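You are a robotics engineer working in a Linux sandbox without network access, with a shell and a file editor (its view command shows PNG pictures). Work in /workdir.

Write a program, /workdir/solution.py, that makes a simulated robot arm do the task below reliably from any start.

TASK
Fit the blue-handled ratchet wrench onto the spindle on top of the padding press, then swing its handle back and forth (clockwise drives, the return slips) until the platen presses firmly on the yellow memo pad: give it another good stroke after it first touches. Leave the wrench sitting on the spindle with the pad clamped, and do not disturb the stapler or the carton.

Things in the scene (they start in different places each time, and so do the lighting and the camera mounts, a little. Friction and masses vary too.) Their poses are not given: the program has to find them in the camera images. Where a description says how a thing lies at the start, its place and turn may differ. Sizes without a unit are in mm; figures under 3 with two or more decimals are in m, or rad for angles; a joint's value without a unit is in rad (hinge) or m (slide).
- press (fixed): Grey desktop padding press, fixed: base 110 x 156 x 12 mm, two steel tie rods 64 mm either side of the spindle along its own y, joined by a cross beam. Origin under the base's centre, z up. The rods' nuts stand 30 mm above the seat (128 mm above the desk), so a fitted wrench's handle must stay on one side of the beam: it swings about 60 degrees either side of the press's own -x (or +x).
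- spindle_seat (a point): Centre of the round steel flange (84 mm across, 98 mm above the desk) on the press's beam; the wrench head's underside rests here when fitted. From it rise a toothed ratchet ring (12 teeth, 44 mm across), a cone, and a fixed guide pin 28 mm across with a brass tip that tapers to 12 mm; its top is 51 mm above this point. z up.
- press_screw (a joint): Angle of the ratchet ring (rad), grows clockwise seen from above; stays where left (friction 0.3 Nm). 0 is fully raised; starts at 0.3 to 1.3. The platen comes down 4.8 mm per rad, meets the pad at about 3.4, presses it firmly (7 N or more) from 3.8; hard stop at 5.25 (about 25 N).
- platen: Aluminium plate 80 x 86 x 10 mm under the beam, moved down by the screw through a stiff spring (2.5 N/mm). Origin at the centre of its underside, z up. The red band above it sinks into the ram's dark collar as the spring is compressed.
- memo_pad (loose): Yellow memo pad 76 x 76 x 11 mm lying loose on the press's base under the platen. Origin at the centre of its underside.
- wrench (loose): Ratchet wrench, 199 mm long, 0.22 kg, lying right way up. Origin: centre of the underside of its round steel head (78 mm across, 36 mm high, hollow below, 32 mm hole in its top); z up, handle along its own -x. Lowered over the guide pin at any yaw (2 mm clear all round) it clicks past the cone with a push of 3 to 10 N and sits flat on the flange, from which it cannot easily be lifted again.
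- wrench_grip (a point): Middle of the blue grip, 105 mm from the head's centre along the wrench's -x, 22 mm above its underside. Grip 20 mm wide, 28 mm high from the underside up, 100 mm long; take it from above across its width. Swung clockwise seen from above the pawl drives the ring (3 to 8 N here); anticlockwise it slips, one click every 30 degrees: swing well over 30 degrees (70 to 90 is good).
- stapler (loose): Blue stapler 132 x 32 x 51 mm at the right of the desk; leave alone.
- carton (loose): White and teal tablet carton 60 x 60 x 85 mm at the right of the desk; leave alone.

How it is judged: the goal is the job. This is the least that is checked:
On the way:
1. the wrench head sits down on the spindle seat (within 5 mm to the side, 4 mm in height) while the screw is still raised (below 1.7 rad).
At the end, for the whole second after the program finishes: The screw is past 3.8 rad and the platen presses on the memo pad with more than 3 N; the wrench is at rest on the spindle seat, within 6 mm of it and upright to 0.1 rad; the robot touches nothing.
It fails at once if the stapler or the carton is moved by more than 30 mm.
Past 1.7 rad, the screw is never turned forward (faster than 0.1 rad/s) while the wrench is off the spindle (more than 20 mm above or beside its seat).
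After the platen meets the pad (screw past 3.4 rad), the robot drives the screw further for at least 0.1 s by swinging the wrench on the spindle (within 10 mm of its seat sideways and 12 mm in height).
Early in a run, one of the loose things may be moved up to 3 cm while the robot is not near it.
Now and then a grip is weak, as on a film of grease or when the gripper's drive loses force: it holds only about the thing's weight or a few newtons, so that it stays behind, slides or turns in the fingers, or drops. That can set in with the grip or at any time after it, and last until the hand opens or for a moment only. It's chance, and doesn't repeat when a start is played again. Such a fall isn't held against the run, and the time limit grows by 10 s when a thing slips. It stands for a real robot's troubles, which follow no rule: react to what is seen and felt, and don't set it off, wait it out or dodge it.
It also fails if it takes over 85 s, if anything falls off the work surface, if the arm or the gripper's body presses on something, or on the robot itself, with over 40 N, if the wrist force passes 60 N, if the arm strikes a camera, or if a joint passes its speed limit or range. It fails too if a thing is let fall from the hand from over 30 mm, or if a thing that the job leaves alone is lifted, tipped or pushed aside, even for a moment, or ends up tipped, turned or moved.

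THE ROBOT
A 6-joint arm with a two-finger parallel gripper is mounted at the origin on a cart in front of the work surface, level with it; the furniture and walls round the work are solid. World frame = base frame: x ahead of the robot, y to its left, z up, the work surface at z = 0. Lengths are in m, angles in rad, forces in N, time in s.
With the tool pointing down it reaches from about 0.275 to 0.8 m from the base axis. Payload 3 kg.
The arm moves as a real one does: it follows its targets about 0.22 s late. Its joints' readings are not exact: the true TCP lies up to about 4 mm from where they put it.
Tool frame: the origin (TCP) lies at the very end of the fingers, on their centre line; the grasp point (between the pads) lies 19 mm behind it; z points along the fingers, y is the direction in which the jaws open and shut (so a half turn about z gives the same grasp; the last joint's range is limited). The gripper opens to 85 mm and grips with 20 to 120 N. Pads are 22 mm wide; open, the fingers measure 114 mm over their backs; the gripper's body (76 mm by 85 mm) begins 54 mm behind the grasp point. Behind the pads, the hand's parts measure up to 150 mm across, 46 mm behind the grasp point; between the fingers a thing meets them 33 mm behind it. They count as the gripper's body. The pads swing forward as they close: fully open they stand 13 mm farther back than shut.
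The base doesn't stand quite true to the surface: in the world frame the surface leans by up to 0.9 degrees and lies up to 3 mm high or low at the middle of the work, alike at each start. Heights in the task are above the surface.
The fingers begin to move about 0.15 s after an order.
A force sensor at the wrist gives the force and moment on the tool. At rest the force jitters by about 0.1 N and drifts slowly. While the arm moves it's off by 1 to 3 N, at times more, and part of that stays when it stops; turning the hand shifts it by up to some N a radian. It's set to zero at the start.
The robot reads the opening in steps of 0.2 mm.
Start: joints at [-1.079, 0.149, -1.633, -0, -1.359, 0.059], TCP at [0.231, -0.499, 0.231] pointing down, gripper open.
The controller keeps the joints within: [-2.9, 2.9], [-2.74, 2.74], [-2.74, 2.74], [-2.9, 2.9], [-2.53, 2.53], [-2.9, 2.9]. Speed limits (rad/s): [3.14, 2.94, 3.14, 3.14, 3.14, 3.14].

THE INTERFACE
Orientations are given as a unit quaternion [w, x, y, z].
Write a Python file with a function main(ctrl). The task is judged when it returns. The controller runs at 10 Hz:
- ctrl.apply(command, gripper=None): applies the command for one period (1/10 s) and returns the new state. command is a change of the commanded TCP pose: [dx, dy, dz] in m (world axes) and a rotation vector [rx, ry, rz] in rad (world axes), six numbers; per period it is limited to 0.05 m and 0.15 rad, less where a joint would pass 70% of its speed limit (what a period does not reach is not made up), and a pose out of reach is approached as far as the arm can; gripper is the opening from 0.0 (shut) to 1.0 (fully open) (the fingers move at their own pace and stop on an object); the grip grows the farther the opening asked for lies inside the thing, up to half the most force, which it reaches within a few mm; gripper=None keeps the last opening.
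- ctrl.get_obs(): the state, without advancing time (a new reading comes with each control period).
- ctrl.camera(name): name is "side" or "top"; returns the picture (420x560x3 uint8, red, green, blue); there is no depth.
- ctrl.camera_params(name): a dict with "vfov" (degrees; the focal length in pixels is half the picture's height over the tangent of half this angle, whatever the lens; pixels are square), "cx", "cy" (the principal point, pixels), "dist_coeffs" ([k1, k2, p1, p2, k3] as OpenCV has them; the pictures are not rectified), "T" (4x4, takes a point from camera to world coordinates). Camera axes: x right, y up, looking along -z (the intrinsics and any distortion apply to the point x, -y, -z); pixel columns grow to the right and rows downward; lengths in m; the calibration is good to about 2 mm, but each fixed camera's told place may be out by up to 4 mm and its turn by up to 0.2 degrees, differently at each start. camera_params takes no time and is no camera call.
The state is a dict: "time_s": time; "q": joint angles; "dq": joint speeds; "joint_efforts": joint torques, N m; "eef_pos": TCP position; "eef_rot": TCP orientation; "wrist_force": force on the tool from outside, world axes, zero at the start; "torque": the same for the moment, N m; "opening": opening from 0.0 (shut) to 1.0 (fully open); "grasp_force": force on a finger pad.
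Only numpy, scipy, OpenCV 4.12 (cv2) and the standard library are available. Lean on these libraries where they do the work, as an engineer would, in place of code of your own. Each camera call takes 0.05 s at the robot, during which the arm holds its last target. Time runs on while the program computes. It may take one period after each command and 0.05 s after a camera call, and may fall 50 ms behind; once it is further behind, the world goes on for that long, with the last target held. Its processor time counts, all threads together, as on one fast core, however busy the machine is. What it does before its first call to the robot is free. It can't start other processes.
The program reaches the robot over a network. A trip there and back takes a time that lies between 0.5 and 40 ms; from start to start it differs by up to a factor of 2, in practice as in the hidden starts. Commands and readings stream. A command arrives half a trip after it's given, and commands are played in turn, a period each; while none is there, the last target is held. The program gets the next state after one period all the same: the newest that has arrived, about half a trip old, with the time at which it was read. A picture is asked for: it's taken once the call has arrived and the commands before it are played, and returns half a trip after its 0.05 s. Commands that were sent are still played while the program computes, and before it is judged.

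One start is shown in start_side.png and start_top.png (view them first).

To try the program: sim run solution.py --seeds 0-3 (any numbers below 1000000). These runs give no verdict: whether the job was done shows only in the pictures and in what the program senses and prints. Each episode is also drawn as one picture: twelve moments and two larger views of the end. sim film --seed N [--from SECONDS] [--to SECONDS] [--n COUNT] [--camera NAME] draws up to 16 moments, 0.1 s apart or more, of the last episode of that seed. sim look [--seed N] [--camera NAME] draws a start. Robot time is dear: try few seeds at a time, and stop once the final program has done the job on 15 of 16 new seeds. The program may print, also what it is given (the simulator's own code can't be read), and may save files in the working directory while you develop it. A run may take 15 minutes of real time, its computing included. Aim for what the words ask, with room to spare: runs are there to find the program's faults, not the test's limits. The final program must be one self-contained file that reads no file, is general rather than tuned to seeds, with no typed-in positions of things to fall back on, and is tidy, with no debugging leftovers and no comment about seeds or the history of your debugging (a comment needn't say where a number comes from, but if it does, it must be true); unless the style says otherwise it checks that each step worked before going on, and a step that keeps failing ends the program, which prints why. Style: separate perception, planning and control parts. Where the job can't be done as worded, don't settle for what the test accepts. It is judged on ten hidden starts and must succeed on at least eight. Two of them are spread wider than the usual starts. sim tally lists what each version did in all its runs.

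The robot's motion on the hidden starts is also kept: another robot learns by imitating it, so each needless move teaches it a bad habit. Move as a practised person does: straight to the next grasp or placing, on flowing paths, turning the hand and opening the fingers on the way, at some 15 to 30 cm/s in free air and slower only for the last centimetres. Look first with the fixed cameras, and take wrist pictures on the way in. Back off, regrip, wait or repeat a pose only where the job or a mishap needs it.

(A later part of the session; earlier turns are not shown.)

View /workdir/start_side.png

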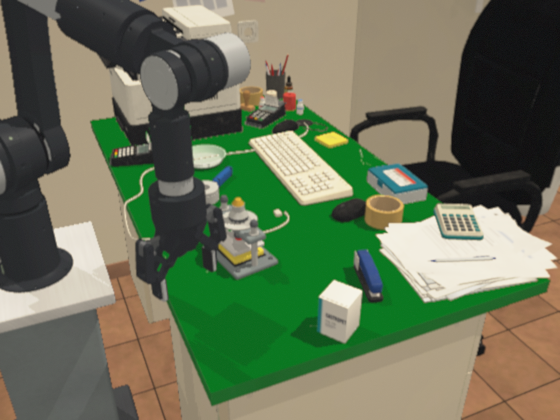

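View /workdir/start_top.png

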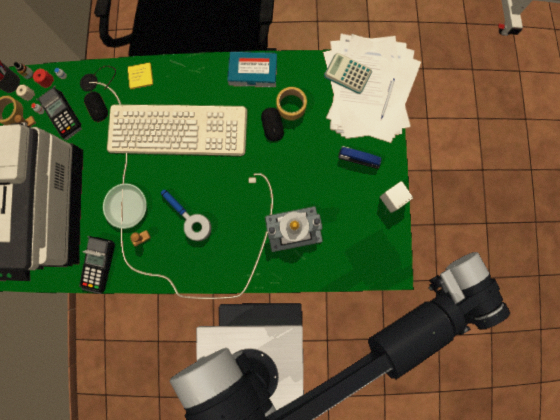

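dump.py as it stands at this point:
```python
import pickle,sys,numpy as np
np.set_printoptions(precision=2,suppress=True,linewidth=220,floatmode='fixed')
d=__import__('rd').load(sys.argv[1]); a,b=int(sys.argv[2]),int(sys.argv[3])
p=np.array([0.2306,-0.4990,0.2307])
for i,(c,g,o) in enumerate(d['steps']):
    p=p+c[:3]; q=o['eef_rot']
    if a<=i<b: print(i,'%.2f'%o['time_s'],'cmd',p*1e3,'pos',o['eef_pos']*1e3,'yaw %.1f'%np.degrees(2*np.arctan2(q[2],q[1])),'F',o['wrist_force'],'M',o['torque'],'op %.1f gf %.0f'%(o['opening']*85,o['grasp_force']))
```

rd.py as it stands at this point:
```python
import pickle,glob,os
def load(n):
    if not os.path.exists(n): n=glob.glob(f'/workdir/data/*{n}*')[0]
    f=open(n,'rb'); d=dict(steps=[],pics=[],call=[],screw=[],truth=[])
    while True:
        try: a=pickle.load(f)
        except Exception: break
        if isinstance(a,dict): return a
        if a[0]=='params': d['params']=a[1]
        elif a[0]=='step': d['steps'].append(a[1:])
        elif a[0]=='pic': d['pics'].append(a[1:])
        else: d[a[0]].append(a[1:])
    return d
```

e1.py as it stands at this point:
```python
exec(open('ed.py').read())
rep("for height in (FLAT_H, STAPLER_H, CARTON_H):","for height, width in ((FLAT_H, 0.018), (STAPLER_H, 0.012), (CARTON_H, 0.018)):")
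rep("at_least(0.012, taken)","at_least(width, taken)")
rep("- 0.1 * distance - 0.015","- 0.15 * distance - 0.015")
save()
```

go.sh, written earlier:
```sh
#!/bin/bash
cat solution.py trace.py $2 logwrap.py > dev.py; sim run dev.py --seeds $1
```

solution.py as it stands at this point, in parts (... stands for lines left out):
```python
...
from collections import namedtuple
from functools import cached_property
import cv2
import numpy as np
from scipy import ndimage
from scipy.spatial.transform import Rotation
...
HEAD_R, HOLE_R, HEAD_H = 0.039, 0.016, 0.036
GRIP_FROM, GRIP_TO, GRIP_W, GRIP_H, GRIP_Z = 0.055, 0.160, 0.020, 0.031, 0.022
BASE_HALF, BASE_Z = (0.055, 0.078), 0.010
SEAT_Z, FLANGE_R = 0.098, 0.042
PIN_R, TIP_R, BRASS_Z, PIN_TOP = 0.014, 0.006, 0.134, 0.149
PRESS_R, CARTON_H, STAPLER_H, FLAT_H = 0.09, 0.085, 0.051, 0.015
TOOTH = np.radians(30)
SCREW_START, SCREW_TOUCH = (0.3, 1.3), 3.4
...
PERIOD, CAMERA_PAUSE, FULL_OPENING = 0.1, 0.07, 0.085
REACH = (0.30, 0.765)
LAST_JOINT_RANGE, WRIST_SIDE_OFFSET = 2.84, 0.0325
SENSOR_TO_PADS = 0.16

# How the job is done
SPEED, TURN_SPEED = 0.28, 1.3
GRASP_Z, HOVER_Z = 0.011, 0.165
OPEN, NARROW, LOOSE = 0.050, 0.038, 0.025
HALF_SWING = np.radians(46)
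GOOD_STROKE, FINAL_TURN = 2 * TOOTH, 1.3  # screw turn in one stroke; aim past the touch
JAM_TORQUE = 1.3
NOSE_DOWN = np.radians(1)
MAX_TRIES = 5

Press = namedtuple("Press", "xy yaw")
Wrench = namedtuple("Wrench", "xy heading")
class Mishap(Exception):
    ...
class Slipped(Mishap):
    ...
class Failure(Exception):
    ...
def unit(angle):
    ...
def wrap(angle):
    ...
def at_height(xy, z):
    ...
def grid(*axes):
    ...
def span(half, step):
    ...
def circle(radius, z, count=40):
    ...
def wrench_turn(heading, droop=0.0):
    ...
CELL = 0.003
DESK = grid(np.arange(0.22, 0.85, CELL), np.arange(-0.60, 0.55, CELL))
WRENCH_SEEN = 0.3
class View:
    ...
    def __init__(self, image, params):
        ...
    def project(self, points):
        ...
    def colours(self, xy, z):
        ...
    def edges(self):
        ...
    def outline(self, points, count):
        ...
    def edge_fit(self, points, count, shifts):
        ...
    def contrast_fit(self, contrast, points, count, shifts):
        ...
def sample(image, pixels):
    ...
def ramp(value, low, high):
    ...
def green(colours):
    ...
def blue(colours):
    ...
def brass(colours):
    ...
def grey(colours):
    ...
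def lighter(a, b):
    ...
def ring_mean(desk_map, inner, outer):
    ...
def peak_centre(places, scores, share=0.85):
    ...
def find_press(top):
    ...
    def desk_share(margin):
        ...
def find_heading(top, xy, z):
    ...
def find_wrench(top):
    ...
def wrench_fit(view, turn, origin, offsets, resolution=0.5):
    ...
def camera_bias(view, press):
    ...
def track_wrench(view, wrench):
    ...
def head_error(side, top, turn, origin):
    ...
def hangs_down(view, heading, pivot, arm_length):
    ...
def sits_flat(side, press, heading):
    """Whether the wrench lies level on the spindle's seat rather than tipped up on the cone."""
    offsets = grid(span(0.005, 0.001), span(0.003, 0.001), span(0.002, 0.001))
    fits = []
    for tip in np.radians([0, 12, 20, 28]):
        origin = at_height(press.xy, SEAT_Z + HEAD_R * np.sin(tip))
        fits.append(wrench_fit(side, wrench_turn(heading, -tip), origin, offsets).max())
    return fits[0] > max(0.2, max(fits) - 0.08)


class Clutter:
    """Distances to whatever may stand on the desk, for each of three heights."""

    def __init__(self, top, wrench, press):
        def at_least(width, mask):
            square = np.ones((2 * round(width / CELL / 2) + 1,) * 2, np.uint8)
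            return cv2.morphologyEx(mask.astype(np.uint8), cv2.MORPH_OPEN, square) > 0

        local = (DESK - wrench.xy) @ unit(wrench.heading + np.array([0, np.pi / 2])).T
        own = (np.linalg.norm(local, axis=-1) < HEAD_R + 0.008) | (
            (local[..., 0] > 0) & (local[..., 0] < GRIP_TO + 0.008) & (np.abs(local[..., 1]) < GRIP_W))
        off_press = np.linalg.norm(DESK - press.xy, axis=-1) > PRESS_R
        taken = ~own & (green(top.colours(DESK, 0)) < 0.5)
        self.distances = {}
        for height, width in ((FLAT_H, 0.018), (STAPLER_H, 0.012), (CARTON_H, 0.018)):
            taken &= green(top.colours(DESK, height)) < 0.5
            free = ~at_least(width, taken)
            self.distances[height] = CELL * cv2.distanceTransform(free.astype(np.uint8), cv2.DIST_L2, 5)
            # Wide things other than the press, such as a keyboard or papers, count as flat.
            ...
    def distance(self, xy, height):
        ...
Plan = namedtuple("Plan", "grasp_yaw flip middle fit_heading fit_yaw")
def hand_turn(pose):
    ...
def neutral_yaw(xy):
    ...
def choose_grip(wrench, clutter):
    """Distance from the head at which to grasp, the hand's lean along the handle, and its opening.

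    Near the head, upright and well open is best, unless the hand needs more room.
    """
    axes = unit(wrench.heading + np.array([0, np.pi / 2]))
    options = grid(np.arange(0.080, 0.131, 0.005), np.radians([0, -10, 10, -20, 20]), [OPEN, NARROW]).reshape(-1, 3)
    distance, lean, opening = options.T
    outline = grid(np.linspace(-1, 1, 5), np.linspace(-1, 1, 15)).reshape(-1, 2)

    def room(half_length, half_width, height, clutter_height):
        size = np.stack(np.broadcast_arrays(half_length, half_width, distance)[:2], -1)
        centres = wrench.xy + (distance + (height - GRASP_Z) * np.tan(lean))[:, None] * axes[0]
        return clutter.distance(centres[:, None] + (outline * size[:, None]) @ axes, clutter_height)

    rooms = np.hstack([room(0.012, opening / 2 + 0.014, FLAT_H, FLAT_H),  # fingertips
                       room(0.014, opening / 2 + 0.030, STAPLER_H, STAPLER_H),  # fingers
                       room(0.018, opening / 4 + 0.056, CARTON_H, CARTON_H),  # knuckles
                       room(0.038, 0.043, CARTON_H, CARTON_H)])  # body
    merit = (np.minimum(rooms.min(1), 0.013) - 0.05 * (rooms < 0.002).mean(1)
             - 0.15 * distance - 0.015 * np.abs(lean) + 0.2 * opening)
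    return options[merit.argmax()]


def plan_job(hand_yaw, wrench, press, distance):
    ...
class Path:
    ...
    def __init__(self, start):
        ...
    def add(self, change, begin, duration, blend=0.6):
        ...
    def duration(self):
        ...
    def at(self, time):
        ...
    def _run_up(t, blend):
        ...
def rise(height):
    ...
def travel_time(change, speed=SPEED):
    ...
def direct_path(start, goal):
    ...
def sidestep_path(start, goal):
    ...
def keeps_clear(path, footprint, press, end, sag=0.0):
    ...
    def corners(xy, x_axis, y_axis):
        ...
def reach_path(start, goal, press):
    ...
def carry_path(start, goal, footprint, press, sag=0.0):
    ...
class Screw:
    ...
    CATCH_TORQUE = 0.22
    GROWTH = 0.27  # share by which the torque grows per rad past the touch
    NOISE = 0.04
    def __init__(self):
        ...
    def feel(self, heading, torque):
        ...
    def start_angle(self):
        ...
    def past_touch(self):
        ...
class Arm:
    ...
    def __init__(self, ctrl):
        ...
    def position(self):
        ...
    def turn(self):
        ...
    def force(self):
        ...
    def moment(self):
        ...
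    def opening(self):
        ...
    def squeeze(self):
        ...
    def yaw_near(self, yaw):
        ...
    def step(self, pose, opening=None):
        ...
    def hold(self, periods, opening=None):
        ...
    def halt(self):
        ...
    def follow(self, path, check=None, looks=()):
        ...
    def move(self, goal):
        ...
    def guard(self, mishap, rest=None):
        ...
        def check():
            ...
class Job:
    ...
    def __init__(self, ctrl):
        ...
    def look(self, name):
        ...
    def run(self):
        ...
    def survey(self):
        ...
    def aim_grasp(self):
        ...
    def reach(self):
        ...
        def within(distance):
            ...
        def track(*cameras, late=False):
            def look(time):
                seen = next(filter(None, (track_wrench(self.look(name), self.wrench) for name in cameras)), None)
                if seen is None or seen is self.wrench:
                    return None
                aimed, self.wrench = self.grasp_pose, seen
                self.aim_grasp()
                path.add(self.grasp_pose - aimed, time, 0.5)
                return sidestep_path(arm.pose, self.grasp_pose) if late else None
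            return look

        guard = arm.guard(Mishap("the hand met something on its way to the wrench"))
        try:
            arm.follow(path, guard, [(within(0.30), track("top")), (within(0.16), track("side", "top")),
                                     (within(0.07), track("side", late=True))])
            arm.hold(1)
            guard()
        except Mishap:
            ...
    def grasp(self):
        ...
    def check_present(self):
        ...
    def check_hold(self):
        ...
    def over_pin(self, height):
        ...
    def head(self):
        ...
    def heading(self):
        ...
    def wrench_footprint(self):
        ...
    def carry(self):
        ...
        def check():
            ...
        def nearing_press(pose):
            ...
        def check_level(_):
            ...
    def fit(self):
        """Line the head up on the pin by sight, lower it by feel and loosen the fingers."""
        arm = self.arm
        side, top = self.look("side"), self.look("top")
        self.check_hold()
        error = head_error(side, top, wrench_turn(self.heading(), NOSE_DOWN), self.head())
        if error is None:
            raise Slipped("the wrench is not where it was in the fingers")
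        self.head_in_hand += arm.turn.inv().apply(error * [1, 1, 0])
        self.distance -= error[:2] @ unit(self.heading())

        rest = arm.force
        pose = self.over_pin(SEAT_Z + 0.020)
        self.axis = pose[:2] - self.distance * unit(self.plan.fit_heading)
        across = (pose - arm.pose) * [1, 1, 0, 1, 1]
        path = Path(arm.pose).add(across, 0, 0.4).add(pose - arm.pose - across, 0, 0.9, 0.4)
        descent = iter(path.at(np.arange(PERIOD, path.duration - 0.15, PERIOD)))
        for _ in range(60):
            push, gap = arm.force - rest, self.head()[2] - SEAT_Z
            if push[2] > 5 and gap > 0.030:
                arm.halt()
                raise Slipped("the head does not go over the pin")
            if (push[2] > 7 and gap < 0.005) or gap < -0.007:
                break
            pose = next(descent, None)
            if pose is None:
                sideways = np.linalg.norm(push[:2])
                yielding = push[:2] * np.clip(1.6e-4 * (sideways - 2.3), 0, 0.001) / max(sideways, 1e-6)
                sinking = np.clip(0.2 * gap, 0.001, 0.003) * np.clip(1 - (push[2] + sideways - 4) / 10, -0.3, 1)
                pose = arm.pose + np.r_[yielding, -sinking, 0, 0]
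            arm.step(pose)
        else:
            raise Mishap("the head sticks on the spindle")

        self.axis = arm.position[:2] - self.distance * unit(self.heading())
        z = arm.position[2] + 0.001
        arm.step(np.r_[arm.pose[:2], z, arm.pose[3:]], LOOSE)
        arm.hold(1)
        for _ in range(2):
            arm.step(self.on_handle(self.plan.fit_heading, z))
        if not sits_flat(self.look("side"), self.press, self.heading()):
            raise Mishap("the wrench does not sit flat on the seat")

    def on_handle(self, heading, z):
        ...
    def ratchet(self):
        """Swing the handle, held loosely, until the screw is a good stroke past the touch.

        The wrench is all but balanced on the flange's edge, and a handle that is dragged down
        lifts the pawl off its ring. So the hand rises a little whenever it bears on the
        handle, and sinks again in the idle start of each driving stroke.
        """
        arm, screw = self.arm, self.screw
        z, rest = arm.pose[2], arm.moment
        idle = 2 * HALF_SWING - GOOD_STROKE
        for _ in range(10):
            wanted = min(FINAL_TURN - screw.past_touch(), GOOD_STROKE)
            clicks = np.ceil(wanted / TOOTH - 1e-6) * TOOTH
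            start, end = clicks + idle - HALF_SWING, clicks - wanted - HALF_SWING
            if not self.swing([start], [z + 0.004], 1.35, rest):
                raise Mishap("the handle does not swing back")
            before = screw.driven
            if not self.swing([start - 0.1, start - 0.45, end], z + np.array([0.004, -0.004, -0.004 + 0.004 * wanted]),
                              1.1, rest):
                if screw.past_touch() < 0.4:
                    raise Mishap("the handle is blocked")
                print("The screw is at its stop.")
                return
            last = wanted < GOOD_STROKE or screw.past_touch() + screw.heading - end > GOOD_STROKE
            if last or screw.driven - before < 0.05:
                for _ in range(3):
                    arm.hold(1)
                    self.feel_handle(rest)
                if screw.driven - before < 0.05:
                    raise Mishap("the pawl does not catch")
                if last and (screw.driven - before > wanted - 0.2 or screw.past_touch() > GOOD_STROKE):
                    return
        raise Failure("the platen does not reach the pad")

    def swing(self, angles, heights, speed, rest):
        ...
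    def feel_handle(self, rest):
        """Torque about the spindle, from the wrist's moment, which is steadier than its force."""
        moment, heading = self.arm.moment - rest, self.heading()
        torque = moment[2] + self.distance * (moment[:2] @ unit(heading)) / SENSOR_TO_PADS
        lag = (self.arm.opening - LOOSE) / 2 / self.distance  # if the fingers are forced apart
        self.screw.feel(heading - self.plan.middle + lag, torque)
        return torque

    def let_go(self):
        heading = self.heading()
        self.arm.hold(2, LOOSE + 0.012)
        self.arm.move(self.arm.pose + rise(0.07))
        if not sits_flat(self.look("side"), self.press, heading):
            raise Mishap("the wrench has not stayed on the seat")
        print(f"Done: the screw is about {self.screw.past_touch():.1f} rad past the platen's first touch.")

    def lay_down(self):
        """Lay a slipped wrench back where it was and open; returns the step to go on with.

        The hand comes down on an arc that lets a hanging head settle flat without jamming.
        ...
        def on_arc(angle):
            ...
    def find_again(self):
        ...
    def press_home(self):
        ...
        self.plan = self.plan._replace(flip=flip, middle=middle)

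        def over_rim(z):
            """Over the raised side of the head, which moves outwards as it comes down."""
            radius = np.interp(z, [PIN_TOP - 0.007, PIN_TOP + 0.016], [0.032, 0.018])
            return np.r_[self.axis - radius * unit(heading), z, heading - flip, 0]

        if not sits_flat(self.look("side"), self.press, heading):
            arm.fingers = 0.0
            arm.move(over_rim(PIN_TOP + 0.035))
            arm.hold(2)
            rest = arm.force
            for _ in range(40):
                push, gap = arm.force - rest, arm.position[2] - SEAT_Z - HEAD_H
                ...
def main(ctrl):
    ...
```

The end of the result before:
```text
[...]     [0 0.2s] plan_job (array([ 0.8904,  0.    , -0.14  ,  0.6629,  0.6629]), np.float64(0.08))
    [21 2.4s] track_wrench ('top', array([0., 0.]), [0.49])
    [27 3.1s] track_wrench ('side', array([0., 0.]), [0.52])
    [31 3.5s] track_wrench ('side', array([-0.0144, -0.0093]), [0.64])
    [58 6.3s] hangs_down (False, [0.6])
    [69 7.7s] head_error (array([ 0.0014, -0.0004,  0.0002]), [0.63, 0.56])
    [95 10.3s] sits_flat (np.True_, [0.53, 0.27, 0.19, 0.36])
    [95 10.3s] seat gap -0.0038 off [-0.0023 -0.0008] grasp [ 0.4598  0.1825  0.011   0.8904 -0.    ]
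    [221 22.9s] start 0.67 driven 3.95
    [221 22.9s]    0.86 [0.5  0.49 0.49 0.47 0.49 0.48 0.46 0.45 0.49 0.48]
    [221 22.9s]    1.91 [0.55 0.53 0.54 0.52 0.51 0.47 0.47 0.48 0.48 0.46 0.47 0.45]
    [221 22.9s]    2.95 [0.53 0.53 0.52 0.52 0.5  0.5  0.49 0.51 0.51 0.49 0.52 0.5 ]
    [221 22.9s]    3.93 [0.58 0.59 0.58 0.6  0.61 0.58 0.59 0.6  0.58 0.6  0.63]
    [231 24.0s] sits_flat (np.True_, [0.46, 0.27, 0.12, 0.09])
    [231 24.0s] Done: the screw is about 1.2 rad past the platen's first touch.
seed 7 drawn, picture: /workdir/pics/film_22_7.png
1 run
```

```bash
cd /workdir && ./go.sh 9-10 | cut -c1-170; ./go.sh 49 | cut -c1-170
```

```text
seed 9: ran (24.98 s, 0.06 s of it while the program computed)
  peaks (forces smoothed over 0.04 s; joint_speed as a share of its limit): {'wrist_N': 47.22, 'joint_speed': 0.51}
  printed:
    log /workdir/data/r26652_63462.pkl
    [0 0.1s] find_press Press(xy=array([ 0.4869, -0.161 ]), yaw=np.float64(0.133593066060178))
    [0 0.1s] find_wrench (Wrench(xy=array([0.5952, 0.0847]), heading=np.float64(-1.113244029091952)), [0.78])
    [0 0.2s] plan_job (array([-1.1132,  0.    ,  0.1336,  0.9364,  0.9364]), np.float64(0.08))
    [18 2.1s] track_wrench ('top', array([0.0192, 0.0079]), [0.78])
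    [24 2.8s] track_wrench ('side', array([0., 0.]), [0.57])
    [28 3.3s] track_wrench ('side', array([0., 0.]), [0.57])
    [53 5.9s] hangs_down (False, [0.41])
    [68 7.6s] head_error (array([ 0.0078, -0.0074,  0.0004]), [0.59, 0.53])
    [94 10.3s] sits_flat (np.True_, [0.52, 0.28, 0.2, 0.36])
    [94 10.3s] seat gap -0.0032 off [-0.0003  0.001 ] grasp [ 0.6497  0.0208  0.011  -1.1132 -0.    ]
    [217 22.6s] start 0.93 driven 3.73
    [217 22.6s]    0.98 [0.56 0.59 0.59 0.59 0.59 0.59 0.58 0.5  0.5  0.48 0.53]
    [217 22.6s]    2.03 [0.57 0.61 0.59 0.61 0.61 0.62 0.62 0.62 0.53 0.5  0.46 0.48]
    [217 22.6s]    3.08 [0.59 0.61 0.62 0.62 0.64 0.65 0.64 0.67 0.61 0.59 0.55 0.58]
    [217 22.6s]    3.72 [0.66 0.71 0.74 0.76 0.75 0.76 0.7  0.74]
    [227 23.7s] sits_flat (np.True_, [0.38, 0.19, 0.09, 0.07])
    [227 23.7s] Done: the screw is about 1.3 rad past the platen's first touch.
seed 10: ran (20.76 s, 0.11 s of it while the program computed)
  peaks (forces smoothed over 0.04 s; joint_speed as a share of its limit): {'wrist_N': 12.21, 'joint_speed': 0.36}
  printed:
    log /workdir/data/r26653_24433.pkl
    [0 0.1s] find_press Press(xy=array([0.6187, 0.1023]), yaw=np.float64(-0.1860370885307025))
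    [0 0.1s] find_wrench (Wrench(xy=array([ 0.5148, -0.3222]), heading=np.float64(-0.12392347274844806)), [0.81])
    [0 0.2s] plan_job (array([-0.1239,  0.    , -0.186 ,  0.6168,  0.6168]), np.float64(0.10500000000000002))
    [10 1.3s] track_wrench ('top', array([0., 0.]), [0.77])
    [16 1.9s] track_wrench ('side', array([0., 0.]), [0.54])
    [20 2.4s] track_wrench ('side', array([0., 0.]), [0.54])
    [50 5.5s] hangs_down (False, [0.33])
    [61 6.8s] head_error (array([ 0.0026, -0.0014, -0.0015]), [0.51, 0.46])
    [84 9.2s] sits_flat (np.True_, [0.29, 0.12, 0.09, 0.18])
    [84 9.2s] seat gap -0.0168 off [-0.0006  0.006 ] grasp [ 0.619  -0.3352  0.011  -0.1239 -0.1745]
    [176 18.4s] start 1.27 driven 3.18
    [176 18.4s]    1.06 [0.52 0.54 0.55 0.53 0.51 0.51 0.47 0.45 0.42 0.41 0.39]
    [176 18.4s]    2.10 [0.5  0.56 0.57 0.57 0.55 0.51 0.51 0.5  0.46 0.43 0.42]
    [176 18.4s]    3.17 [0.49 0.58 0.63 0.57 0.58 0.6  0.59 0.57 0.58 0.57 0.56 0.54]
    [186 19.4s] sits_flat (np.True_, [0.25, 0.16, 0.12, 0.13])
    [186 19.4s] Done: the screw is about 1.0 rad past the platen's first touch.
seed 9 drawn, picture: /workdir/pics/film_24_9.png
seed 10 drawn, picture: /workdir/pics/film_24_10.png
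2 run
seed 49: ran (24.7 s, 0.05 s of it while the program computed)
  peaks (forces smoothed over 0.04 s; joint_speed as a share of its limit): {'wrist_N': 16.59, 'joint_speed': 0.35}
  printed:
    log /workdir/data/r26690_46110.pkl
    [0 0.1s] find_press Press(xy=array([0.4771, 0.1556]), yaw=np.float64(0.05506264038646257))
    [0 0.1s] find_wrench (Wrench(xy=array([ 0.4799, -0.4383]), heading=np.float64(1.1507300480296123)), [0.76])
    [0 0.2s] plan_job (array([1.1507, 0.    , 0.0551, 0.8579, 0.8579]), np.float64(0.12000000000000004))
    [9 1.2s] track_wrench ('top', array([0., 0.]), [0.74])
    [17 2.0s] track_wrench ('side', array([0., 0.]), [0.67])
    [22 2.6s] track_wrench ('side', array([0.006 , 0.0188]), [0.64])
    [60 6.5s] hangs_down (False, [0.55])
    [70 7.6s] head_error (array([ 0.0076,  0.0019, -0.0016]), [0.59, 0.64])
    [93 10.0s] sits_flat (np.True_, [0.39, 0.21, 0.28, 0.32])
    [93 10.0s] seat gap -0.0003 off [-0.0018 -0.0015] grasp [ 0.5329 -0.3145  0.011   1.1507 -0.    ]
    [216 22.3s] start 0.81 driven 3.80
    [216 22.3s]    1.08 [0.58 0.52 0.57 0.56 0.55 0.57 0.55 0.54 0.52 0.53 0.49 0.48]
    [216 22.3s]    2.13 [0.54 0.54 0.57 0.58 0.55 0.57 0.56 0.54 0.52 0.5  0.5  0.46]
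    [216 22.3s]    3.16 [0.54 0.5  0.6  0.59 0.6  0.61 0.63 0.61 0.6  0.58 0.59]
    [216 22.3s]    3.79 [0.63 0.63 0.69 0.7  0.68 0.66 0.68 0.64]
    [226 23.4s] sits_flat (np.True_, [0.26, 0.28, 0.15, 0.1])
    [226 23.4s] Done: the screw is about 1.2 rad past the platen's first touch.
seed 49 drawn, picture: /workdir/pics/film_25_49.png
1 run
```

```bash
cd /workdir && python dump.py r26652 28 46; cat pics.py t11.py
```

```bash
cd /workdir && cat > t13.py <<'E'
from solution import *
from rd import load
import glob,sys
tiles=[]
for name in sorted(sum([glob.glob(f'data/{a}*') for a in sys.argv[1:]],[])):
    d=load(name); P=d['params']; press=find_press(View(d['pics'][0][2],P['top']))
    bias=camera_bias(View(d['pics'][1][2],P['side']),press)
    for c in d['call']:
        if c[0]!='sits_flat': continue
        pic=[p for p in d['pics'] if p[1]==c[1] and p[0]=='side'][-1]; v=View(pic[2],P['side']); v.bias=bias; h=c[2][-1]
        K=5; big=cv2.resize(pic[2][...,::-1],None,fx=K,fy=K,interpolation=cv2.INTER_CUBIC)
        o=at_height(press.xy,SEAT_Z); T=wrench_turn(h)
        for pts in (circle(HEAD_R,HEAD_H,16),grid([-GRIP_TO,-GRIP_FROM],[-GRIP_W/2,GRIP_W/2],[0,GRIP_H]).reshape(-1,3)):
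            for u in v.project(o+T.apply(pts)): cv2.circle(big,tuple(np.round((u+.5)*K).astype(int)),1,(0,0,255),-1)
        a=(v.project(o+[0,0,.02])*K).astype(int); t=big[a[1]-130:a[1]+130,a[0]-190:a[0]+190].copy()
        cv2.putText(t,f'{name[5:-4]} {sits_flat(v,press,h)}',(2,14),0,.5,(255,255,255)); tiles.append(t)
while len(tiles)%4: tiles.append(tiles[0]*0)
cv2.imwrite('z.png',np.vstack([np.hstack(tiles[i:i+4]) for i in range(0,len(tiles),4)]))
E
python t13.py r266
```

View /workdir/z.png

```text
28 3.39 cmd [649.68  20.82  42.10] pos [652.19  20.32  87.39] yaw -63.7 F [ 0.53 -0.23 -0.04] M [ 0.00 -0.01  0.00] op 50.1 gf 0
29 3.49 cmd [649.68  20.82  27.59] pos [651.59  20.74  70.64] yaw -63.7 F [-1.35 -0.53  0.11] M [ 0.01  0.00 -0.00] op 50.1 gf 0
30 3.59 cmd [649.68  20.82  17.71] pos [651.40  20.73  54.05] yaw -63.8 F [ 0.40 -0.28 -0.89] M [-0.00  0.01  0.00] op 50.1 gf 0
31 3.69 cmd [649.68  20.82  12.57] pos [650.67  20.68  38.20] yaw -63.8 F [-0.09 -0.82 -0.62] M [-0.01  0.00  0.01] op 50.1 gf 0
32 3.79 cmd [649.68  20.82  11.01] pos [649.95  20.64  25.83] yaw -63.8 F [-0.02 -0.89 -0.84] M [-0.00 -0.00 -0.01] op 50.1 gf 0
33 3.89 cmd [649.68  20.82  10.92] pos [649.70  20.58  18.16] yaw -63.8 F [-0.18 -0.59 -0.23] M [-0.01  0.01  0.00] op 50.1 gf 0
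34 3.99 cmd [649.68  20.82  10.92] pos [649.74  20.61  14.39] yaw -63.8 F [ 0.36  0.26 -0.41] M [-0.01  0.01  0.00] op 50.1 gf 0
35 4.09 cmd [649.68  20.82  10.92] pos [649.94  20.64  13.81] yaw -63.8 F [-4.22  0.74 15.46] M [0.21 0.34 0.04] op 50.1 gf 8
36 4.19 cmd [649.68  20.82  13.92] pos [650.11  20.67  13.82] yaw -63.8 F [-2.81  3.46 18.13] M [ 0.70 -0.09  0.10] op 49.4 gf 10
37 4.29 cmd [649.68  20.82  13.92] pos [655.55  23.06  14.99] yaw -63.6 F [19.62 22.61 42.69] M [ 4.43 -4.95  0.46] op 35.8 gf 21
38 4.39 cmd [649.68  20.82  13.92] pos [655.94  23.44  14.89] yaw -63.6 F [ 1.49 -1.76 13.16] M [-0.25 -0.24  0.33] op 20.8 gf 20
39 4.49 cmd [649.68  20.82  13.92] pos [654.53  23.36  15.08] yaw -63.6 F [ 5.06 -0.03 22.76] M [-0.01 -1.07 -0.07] op 18.9 gf 56
40 4.59 cmd [649.68  20.82  14.53] pos [654.56  23.38  15.12] yaw -63.6 F [ 4.93 -0.01 22.86] M [-0.01 -1.07 -0.07] op 18.9 gf 56
41 4.69 cmd [649.68  20.82  18.60] pos [654.54  23.37  15.11] yaw -63.6 F [ 4.99 -0.11 22.85] M [-0.01 -1.07 -0.08] op 18.9 gf 56
42 4.79 cmd [649.68  20.82  28.65] pos [654.41  23.37  15.12] yaw -63.6 F [ 5.78 -0.29 22.62] M [-0.05 -1.22 -0.06] op 18.9 gf 56
43 4.89 cmd [649.68  20.82  45.62] pos [651.88  23.21  15.42] yaw -63.6 F [ 0.55  0.74 -2.28] M [-0.05 -0.10 -0.01] op 18.9 gf 56
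44 4.99 cmd [649.68  20.82  68.58] pos [647.92  22.85  20.14] yaw -63.6 F [-0.04 -0.66 -4.10] M [-0.12 -0.06  0.00] op 18.9 gf 56
45 5.09 cmd [649.51  20.64  94.99] pos [644.98  22.60  33.39] yaw -63.6 F [-0.34 -0.54 -4.26] M [-0.12 -0.03 -0.00] op 18.9 gf 56
from perc import *
import pickle,sys
d=__import__('rd').load(sys.argv[1]); cam=sys.argv[2]; a,b=int(sys.argv[3]),int(sys.argv[4]); K=int(sys.argv[5]) if len(sys.argv)>5 else 3
fix=len(sys.argv)>6
p=find_press(View(d['pics'][0][2],d['params']['top']))[0]
T=[]
for n,i,im,o in d['pics']:
    if n!=cam or not a<=i<b: continue
    v=View(im,d['params'][n]); u=v.project(np.r_[p,.1] if fix else o['eef_pos']).astype(int)+100
    h=180//K
    t=cv2.resize(np.pad(im,((100,100),(100,100),(0,0)))[max(u[1]-h,0):max(u[1]-h,0)+2*h,u[0]-h:u[0]+h,::-1],(360,360),interpolation=cv2.INTER_CUBIC); cv2.putText(t,str(i),(2,14),0,.55,(0,255,255)); T.append(t)
T=T[:25]
while len(T)%5: T.append(T[0]*0)
cv2.imwrite(f'z_{cam}.png',np.vstack([np.hstack(T[i:i+5]) for i in range(0,len(T),5)]))
from solution import *
import solution as S
from rd import load
import glob,sys,time
wf=S.wrench_fit; L=[]
def w2(*a,**k): r=wf(*a,**k); L.append(round(float(r.max()),2)); return r
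S.wrench_fit=w2
for name in sorted(sum([glob.glob(f'data/{a}*') for a in sys.argv[1:]],[])):
    d=load(name); P=d['pics']; p=find_press(View(P[0][2],d['params']['top']))
    B=[b for b in [camera_bias(View(x[2],d['params']['side']),p) for x in P if x[0]=='side'] if b is not None]; print(name)
    for nm,n,args in d['call']:
        if nm not in('sits_flat','hangs_down'): continue
        v=View([x for x in P if x[1]==n and x[0]=='side'][0][2],d['params']['side']); v.bias=B[0]; L.clear(); t=time.time()
        r=sits_flat(v,p,*args) if nm=='sits_flat' else hangs_down(v,*args); print('  ',nm,n,r,L,'%.3f'%(time.time()-t))
```

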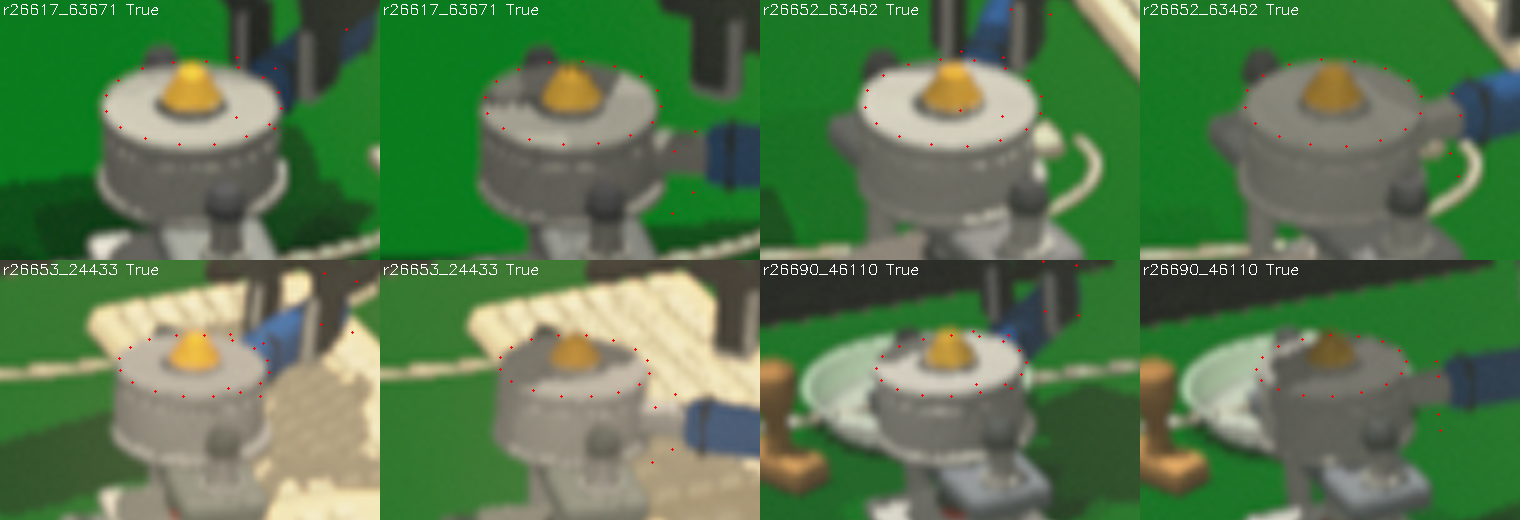

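```bash
cd /workdir && python dump.py r26617 212 232; sim film --seed 7 --from 22.4 --to 25.3 --n 12 --camera top
```

```text
212 22.13 cmd [ 507.69 -172.40  108.83] pos [ 515.28 -148.38  109.60] yaw -15.9 F [1.89 5.55 1.01] M [ 1.04 -0.40  0.06] op 24.9 gf 3
213 22.23 cmd [ 502.77 -179.57  109.22] pos [ 512.85 -156.60  109.62] yaw -22.2 F [0.99 7.01 2.22] M [ 1.05 -0.36  0.08] op 24.9 gf 3
214 22.33 cmd [ 497.33 -185.89  109.60] pos [ 510.19 -164.66  109.57] yaw -28.5 F [-2.24  6.67  1.51] M [1.30 0.42 0.12] op 24.9 gf 3
215 22.43 cmd [ 492.90 -190.18  109.88] pos [ 507.14 -172.29  109.51] yaw -34.7 F [-0.80  7.27  2.20] M [1.38 0.34 0.13] op 24.9 gf 3
216 22.53 cmd [ 490.69 -192.09  110.02] pos [ 502.52 -178.64  109.61] yaw -40.3 F [0.97 5.87 1.59] M [ 1.13 -0.22  0.10] op 24.9 gf 3
217 22.63 cmd [ 490.29 -192.41  110.04] pos [ 498.49 -183.38  110.15] yaw -44.7 F [2.99 5.56 0.57] M [ 1.04 -0.37  0.09] op 24.9 gf 3
218 22.73 cmd [ 490.29 -192.41  110.04] pos [ 495.78 -186.22  110.45] yaw -47.4 F [ 2.88  5.49 -0.31] M [ 1.03 -0.44  0.11] op 24.9 gf 3
219 22.83 cmd [ 490.29 -192.41  110.04] pos [ 494.42 -187.59  110.56] yaw -48.8 F [2.80 6.29 0.27] M [ 1.08 -0.48  0.11] op 24.9 gf 3
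220 22.93 cmd [ 490.29 -192.41  110.04] pos [ 493.79 -188.17  110.54] yaw -49.5 F [ 2.34  5.59 -0.06] M [ 1.01 -0.44  0.08] op 24.9 gf 3
221 23.03 cmd [ 490.29 -192.41  110.04] pos [ 493.59 -188.38  110.55] yaw -49.8 F [ 2.54  5.77 -0.28] M [ 1.05 -0.46  0.10] op 24.9 gf 3
222 23.13 cmd [ 490.29 -192.41  110.04] pos [ 493.43 -188.51  110.54] yaw -49.9 F [-0.07  3.12  0.24] M [ 0.60 -0.06  0.07] op 27.5 gf 2
223 23.23 cmd [ 490.29 -192.41  110.91] pos [ 492.85 -189.26  110.36] yaw -50.1 F [ 0.18  3.03 -0.84] M [0.47 0.01 0.06] op 36.9 gf 1
224 23.33 cmd [ 490.29 -192.41  116.40] pos [ 492.26 -190.54  110.52] yaw -50.3 F [-0.01  3.82 -2.12] M [0.70 0.04 0.09] op 36.9 gf 1
225 23.43 cmd [ 490.29 -192.41  128.41] pos [ 491.21 -191.46  111.71] yaw -50.4 F [ 3.22  1.92 -2.89] M [ 0.30 -0.52  0.03] op 36.9 gf 2
226 23.53 cmd [ 490.29 -192.41  145.04] pos [ 488.72 -191.61  115.07] yaw -50.5 F [ 4.97  2.48 -4.70] M [ 0.29 -0.83  0.01] op 36.9 gf 2
227 23.63 cmd [ 490.29 -192.41  161.67] pos [ 487.03 -191.43  124.54] yaw -50.6 F [ 3.07  2.75 -4.17] M [ 0.54 -0.52  0.04] op 36.9 gf 2
228 23.73 cmd [ 490.29 -192.41  173.68] pos [ 488.39 -192.31  140.42] yaw -50.6 F [-0.15  0.92  0.07] M [ 0.01 -0.02 -0.00] op 36.9 gf 0
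229 23.83 cmd [ 490.29 -192.41  179.17] pos [ 489.97 -193.14  156.67] yaw -50.6 F [-0.85  0.58  0.64] M [ 0.00 -0.01  0.00] op 36.9 gf 0
230 23.93 cmd [ 490.29 -192.41  180.04] pos [ 490.55 -193.33  168.75] yaw -50.7 F [-0.31 -0.11  0.46] M [-0.00 -0.01 -0.01] op 36.9 gf 0
picture: /workdir/pics/part_3_7.png
```

View /workdir/pics/part_3_7.png

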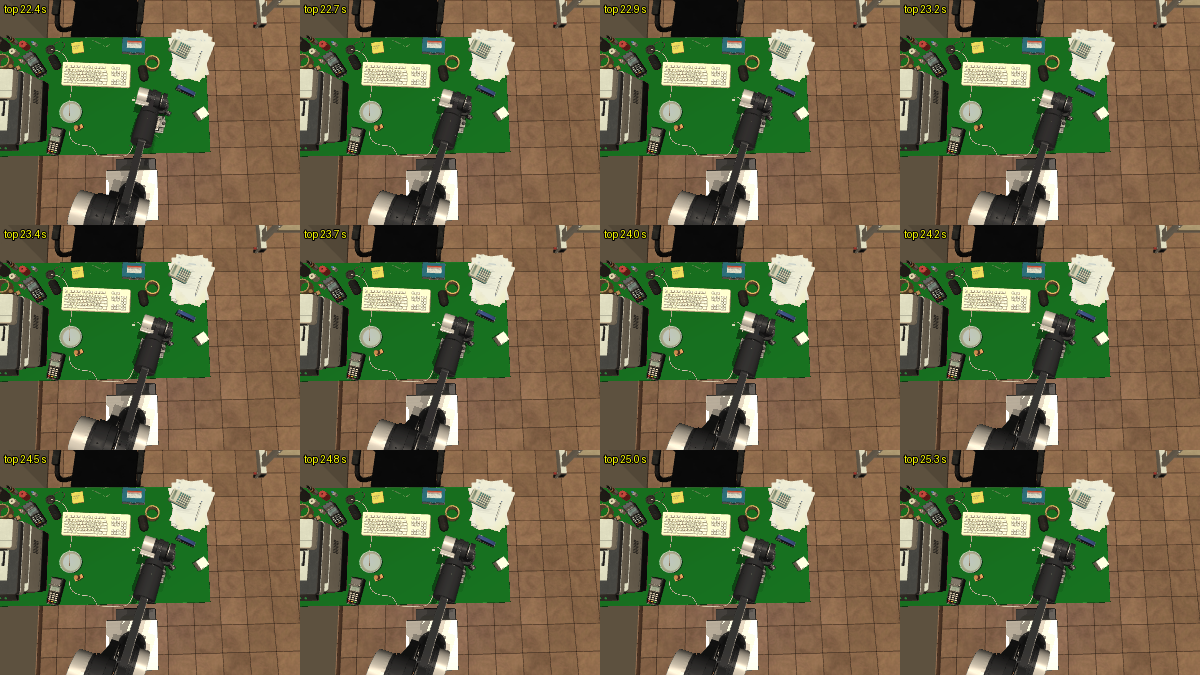

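```bash
cd /workdir && cat > e1.py <<'E'
exec(open('ed.py').read())
rep("OPEN, NARROW, LOOSE = 0.050, 0.038, 0.025","OPEN, LOOSE = 0.050, 0.025")
rep("""            free = ~at_least(width, taken)
            self.distances[height] = CELL * cv2.distanceTransform(free.astype(np.uint8), cv2.DIST_L2, 5)
""","""            solid = at_least(width, taken).astype(np.uint8)
            outside, inside = (cv2.distanceTransform(mask, cv2.DIST_L2, 5) for mask in (1 - solid, solid))
            self.distances[height] = CELL * (outside - inside)
""")
rep('"""Distances to whatever may stand on the desk, for each of three heights."""','"""Distances (negative inside) to whatever may stand on the desk, for each of three heights."""')
rep("""    options = grid(np.arange(0.080, 0.131, 0.005), np.radians([0, -10, 10, -20, 20]), [OPEN, NARROW]).reshape(-1, 3)
""","""    options = grid(np.arange(0.080, 0.131, 0.005), np.radians([0, -10, 10, -20, 20]),
                   [OPEN, 0.042, 0.034]).reshape(-1, 3)
""")
between("    merit = (np.minimum(rooms.min(1)","    return options[merit","""    clearance = rooms.min(1)
    merit = np.minimum(clearance, 0.013) + np.minimum(clearance, 0.004) - 0.15 * distance - 0.015 * np.abs(lean) + 0.3 * opening
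""")
rep("""            arm.hold(1)
            guard()
""","""            for _ in range(1 if self.opening == OPEN else 3):  # where room is tight, settle and feel
                arm.hold(1)
                guard()
""")
between("    def let_go(self):","        if not sits_flat(self.look(\"side\"), self.press, heading):\n            raise Mishap(\"the wrench has not stayed",'''    def let_go(self):
        """Ease the sprung handle back while the fingers open, and lift the hand off."""
        arm, heading = self.arm, self.heading() + 0.14
        arm.fingers = LOOSE + 0.014
        back = self.on_handle(heading, arm.pose[2]) - arm.pose
        arm.follow(Path(arm.pose).add(back, 0, 0.5).add(rise(0.07), 0.3, 0.8))
''')
rep("return fits[0] > max(0.2, max(fits) - 0.08)","return fits[0] > max(0.15, max(fits) - 0.08)")
rep("""            wanted = min(FINAL_TURN - screw.past_touch(), GOOD_STROKE)
""","""            if screw.past_touch() > GOOD_STROKE:
                return
            wanted = min(FINAL_TURN - screw.past_touch(), GOOD_STROKE)
""")
rep("""                if last and (screw.driven - before > wanted - 0.2 or screw.past_touch() > GOOD_STROKE):
                    return
""","""                if wanted < GOOD_STROKE and screw.driven - before > wanted - 0.2:
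                    return
""")
save()
E
python e1.py; python t5.py; python - <<'E'
from solution import *
from rd import load
d=load('r26652'); v=View(d['pics'][0][2],d['params']['top']); w=find_wrench(v); p=find_press(v); c=Clutter(v,w,p)
print(choose_grip(Wrench(w.xy+[.0192,.0079],w.heading),c))
E
```

```text
9 [0.08  0.    0.042 0.    3.646 0.053 0.002 0.003]
10 [0.09  0.349 0.05  0.    2.816 0.055 0.002 0.002]
49 [0.12  0.175 0.05  0.    2.942 0.054 0.002 0.002]
63 [ 0.08  -0.349  0.05   3.142  3.975  0.046  0.002  0.001]
70 [ 0.08  -0.175  0.05   0.     2.453  0.053  0.002  0.001]
107 [ 0.08  -0.175  0.05   0.     2.35   0.051  0.002  0.002]
[ 0.08  -0.349  0.042  0.     2.291  0.046  0.002  0.001]
[ 0.08  -0.001  0.05   1.518  3.297  0.058  0.002  0.002]
[0.12  0.349 0.05  3.142 4.176 0.083 0.003 0.004]
[0.13 0.   0.05]
```

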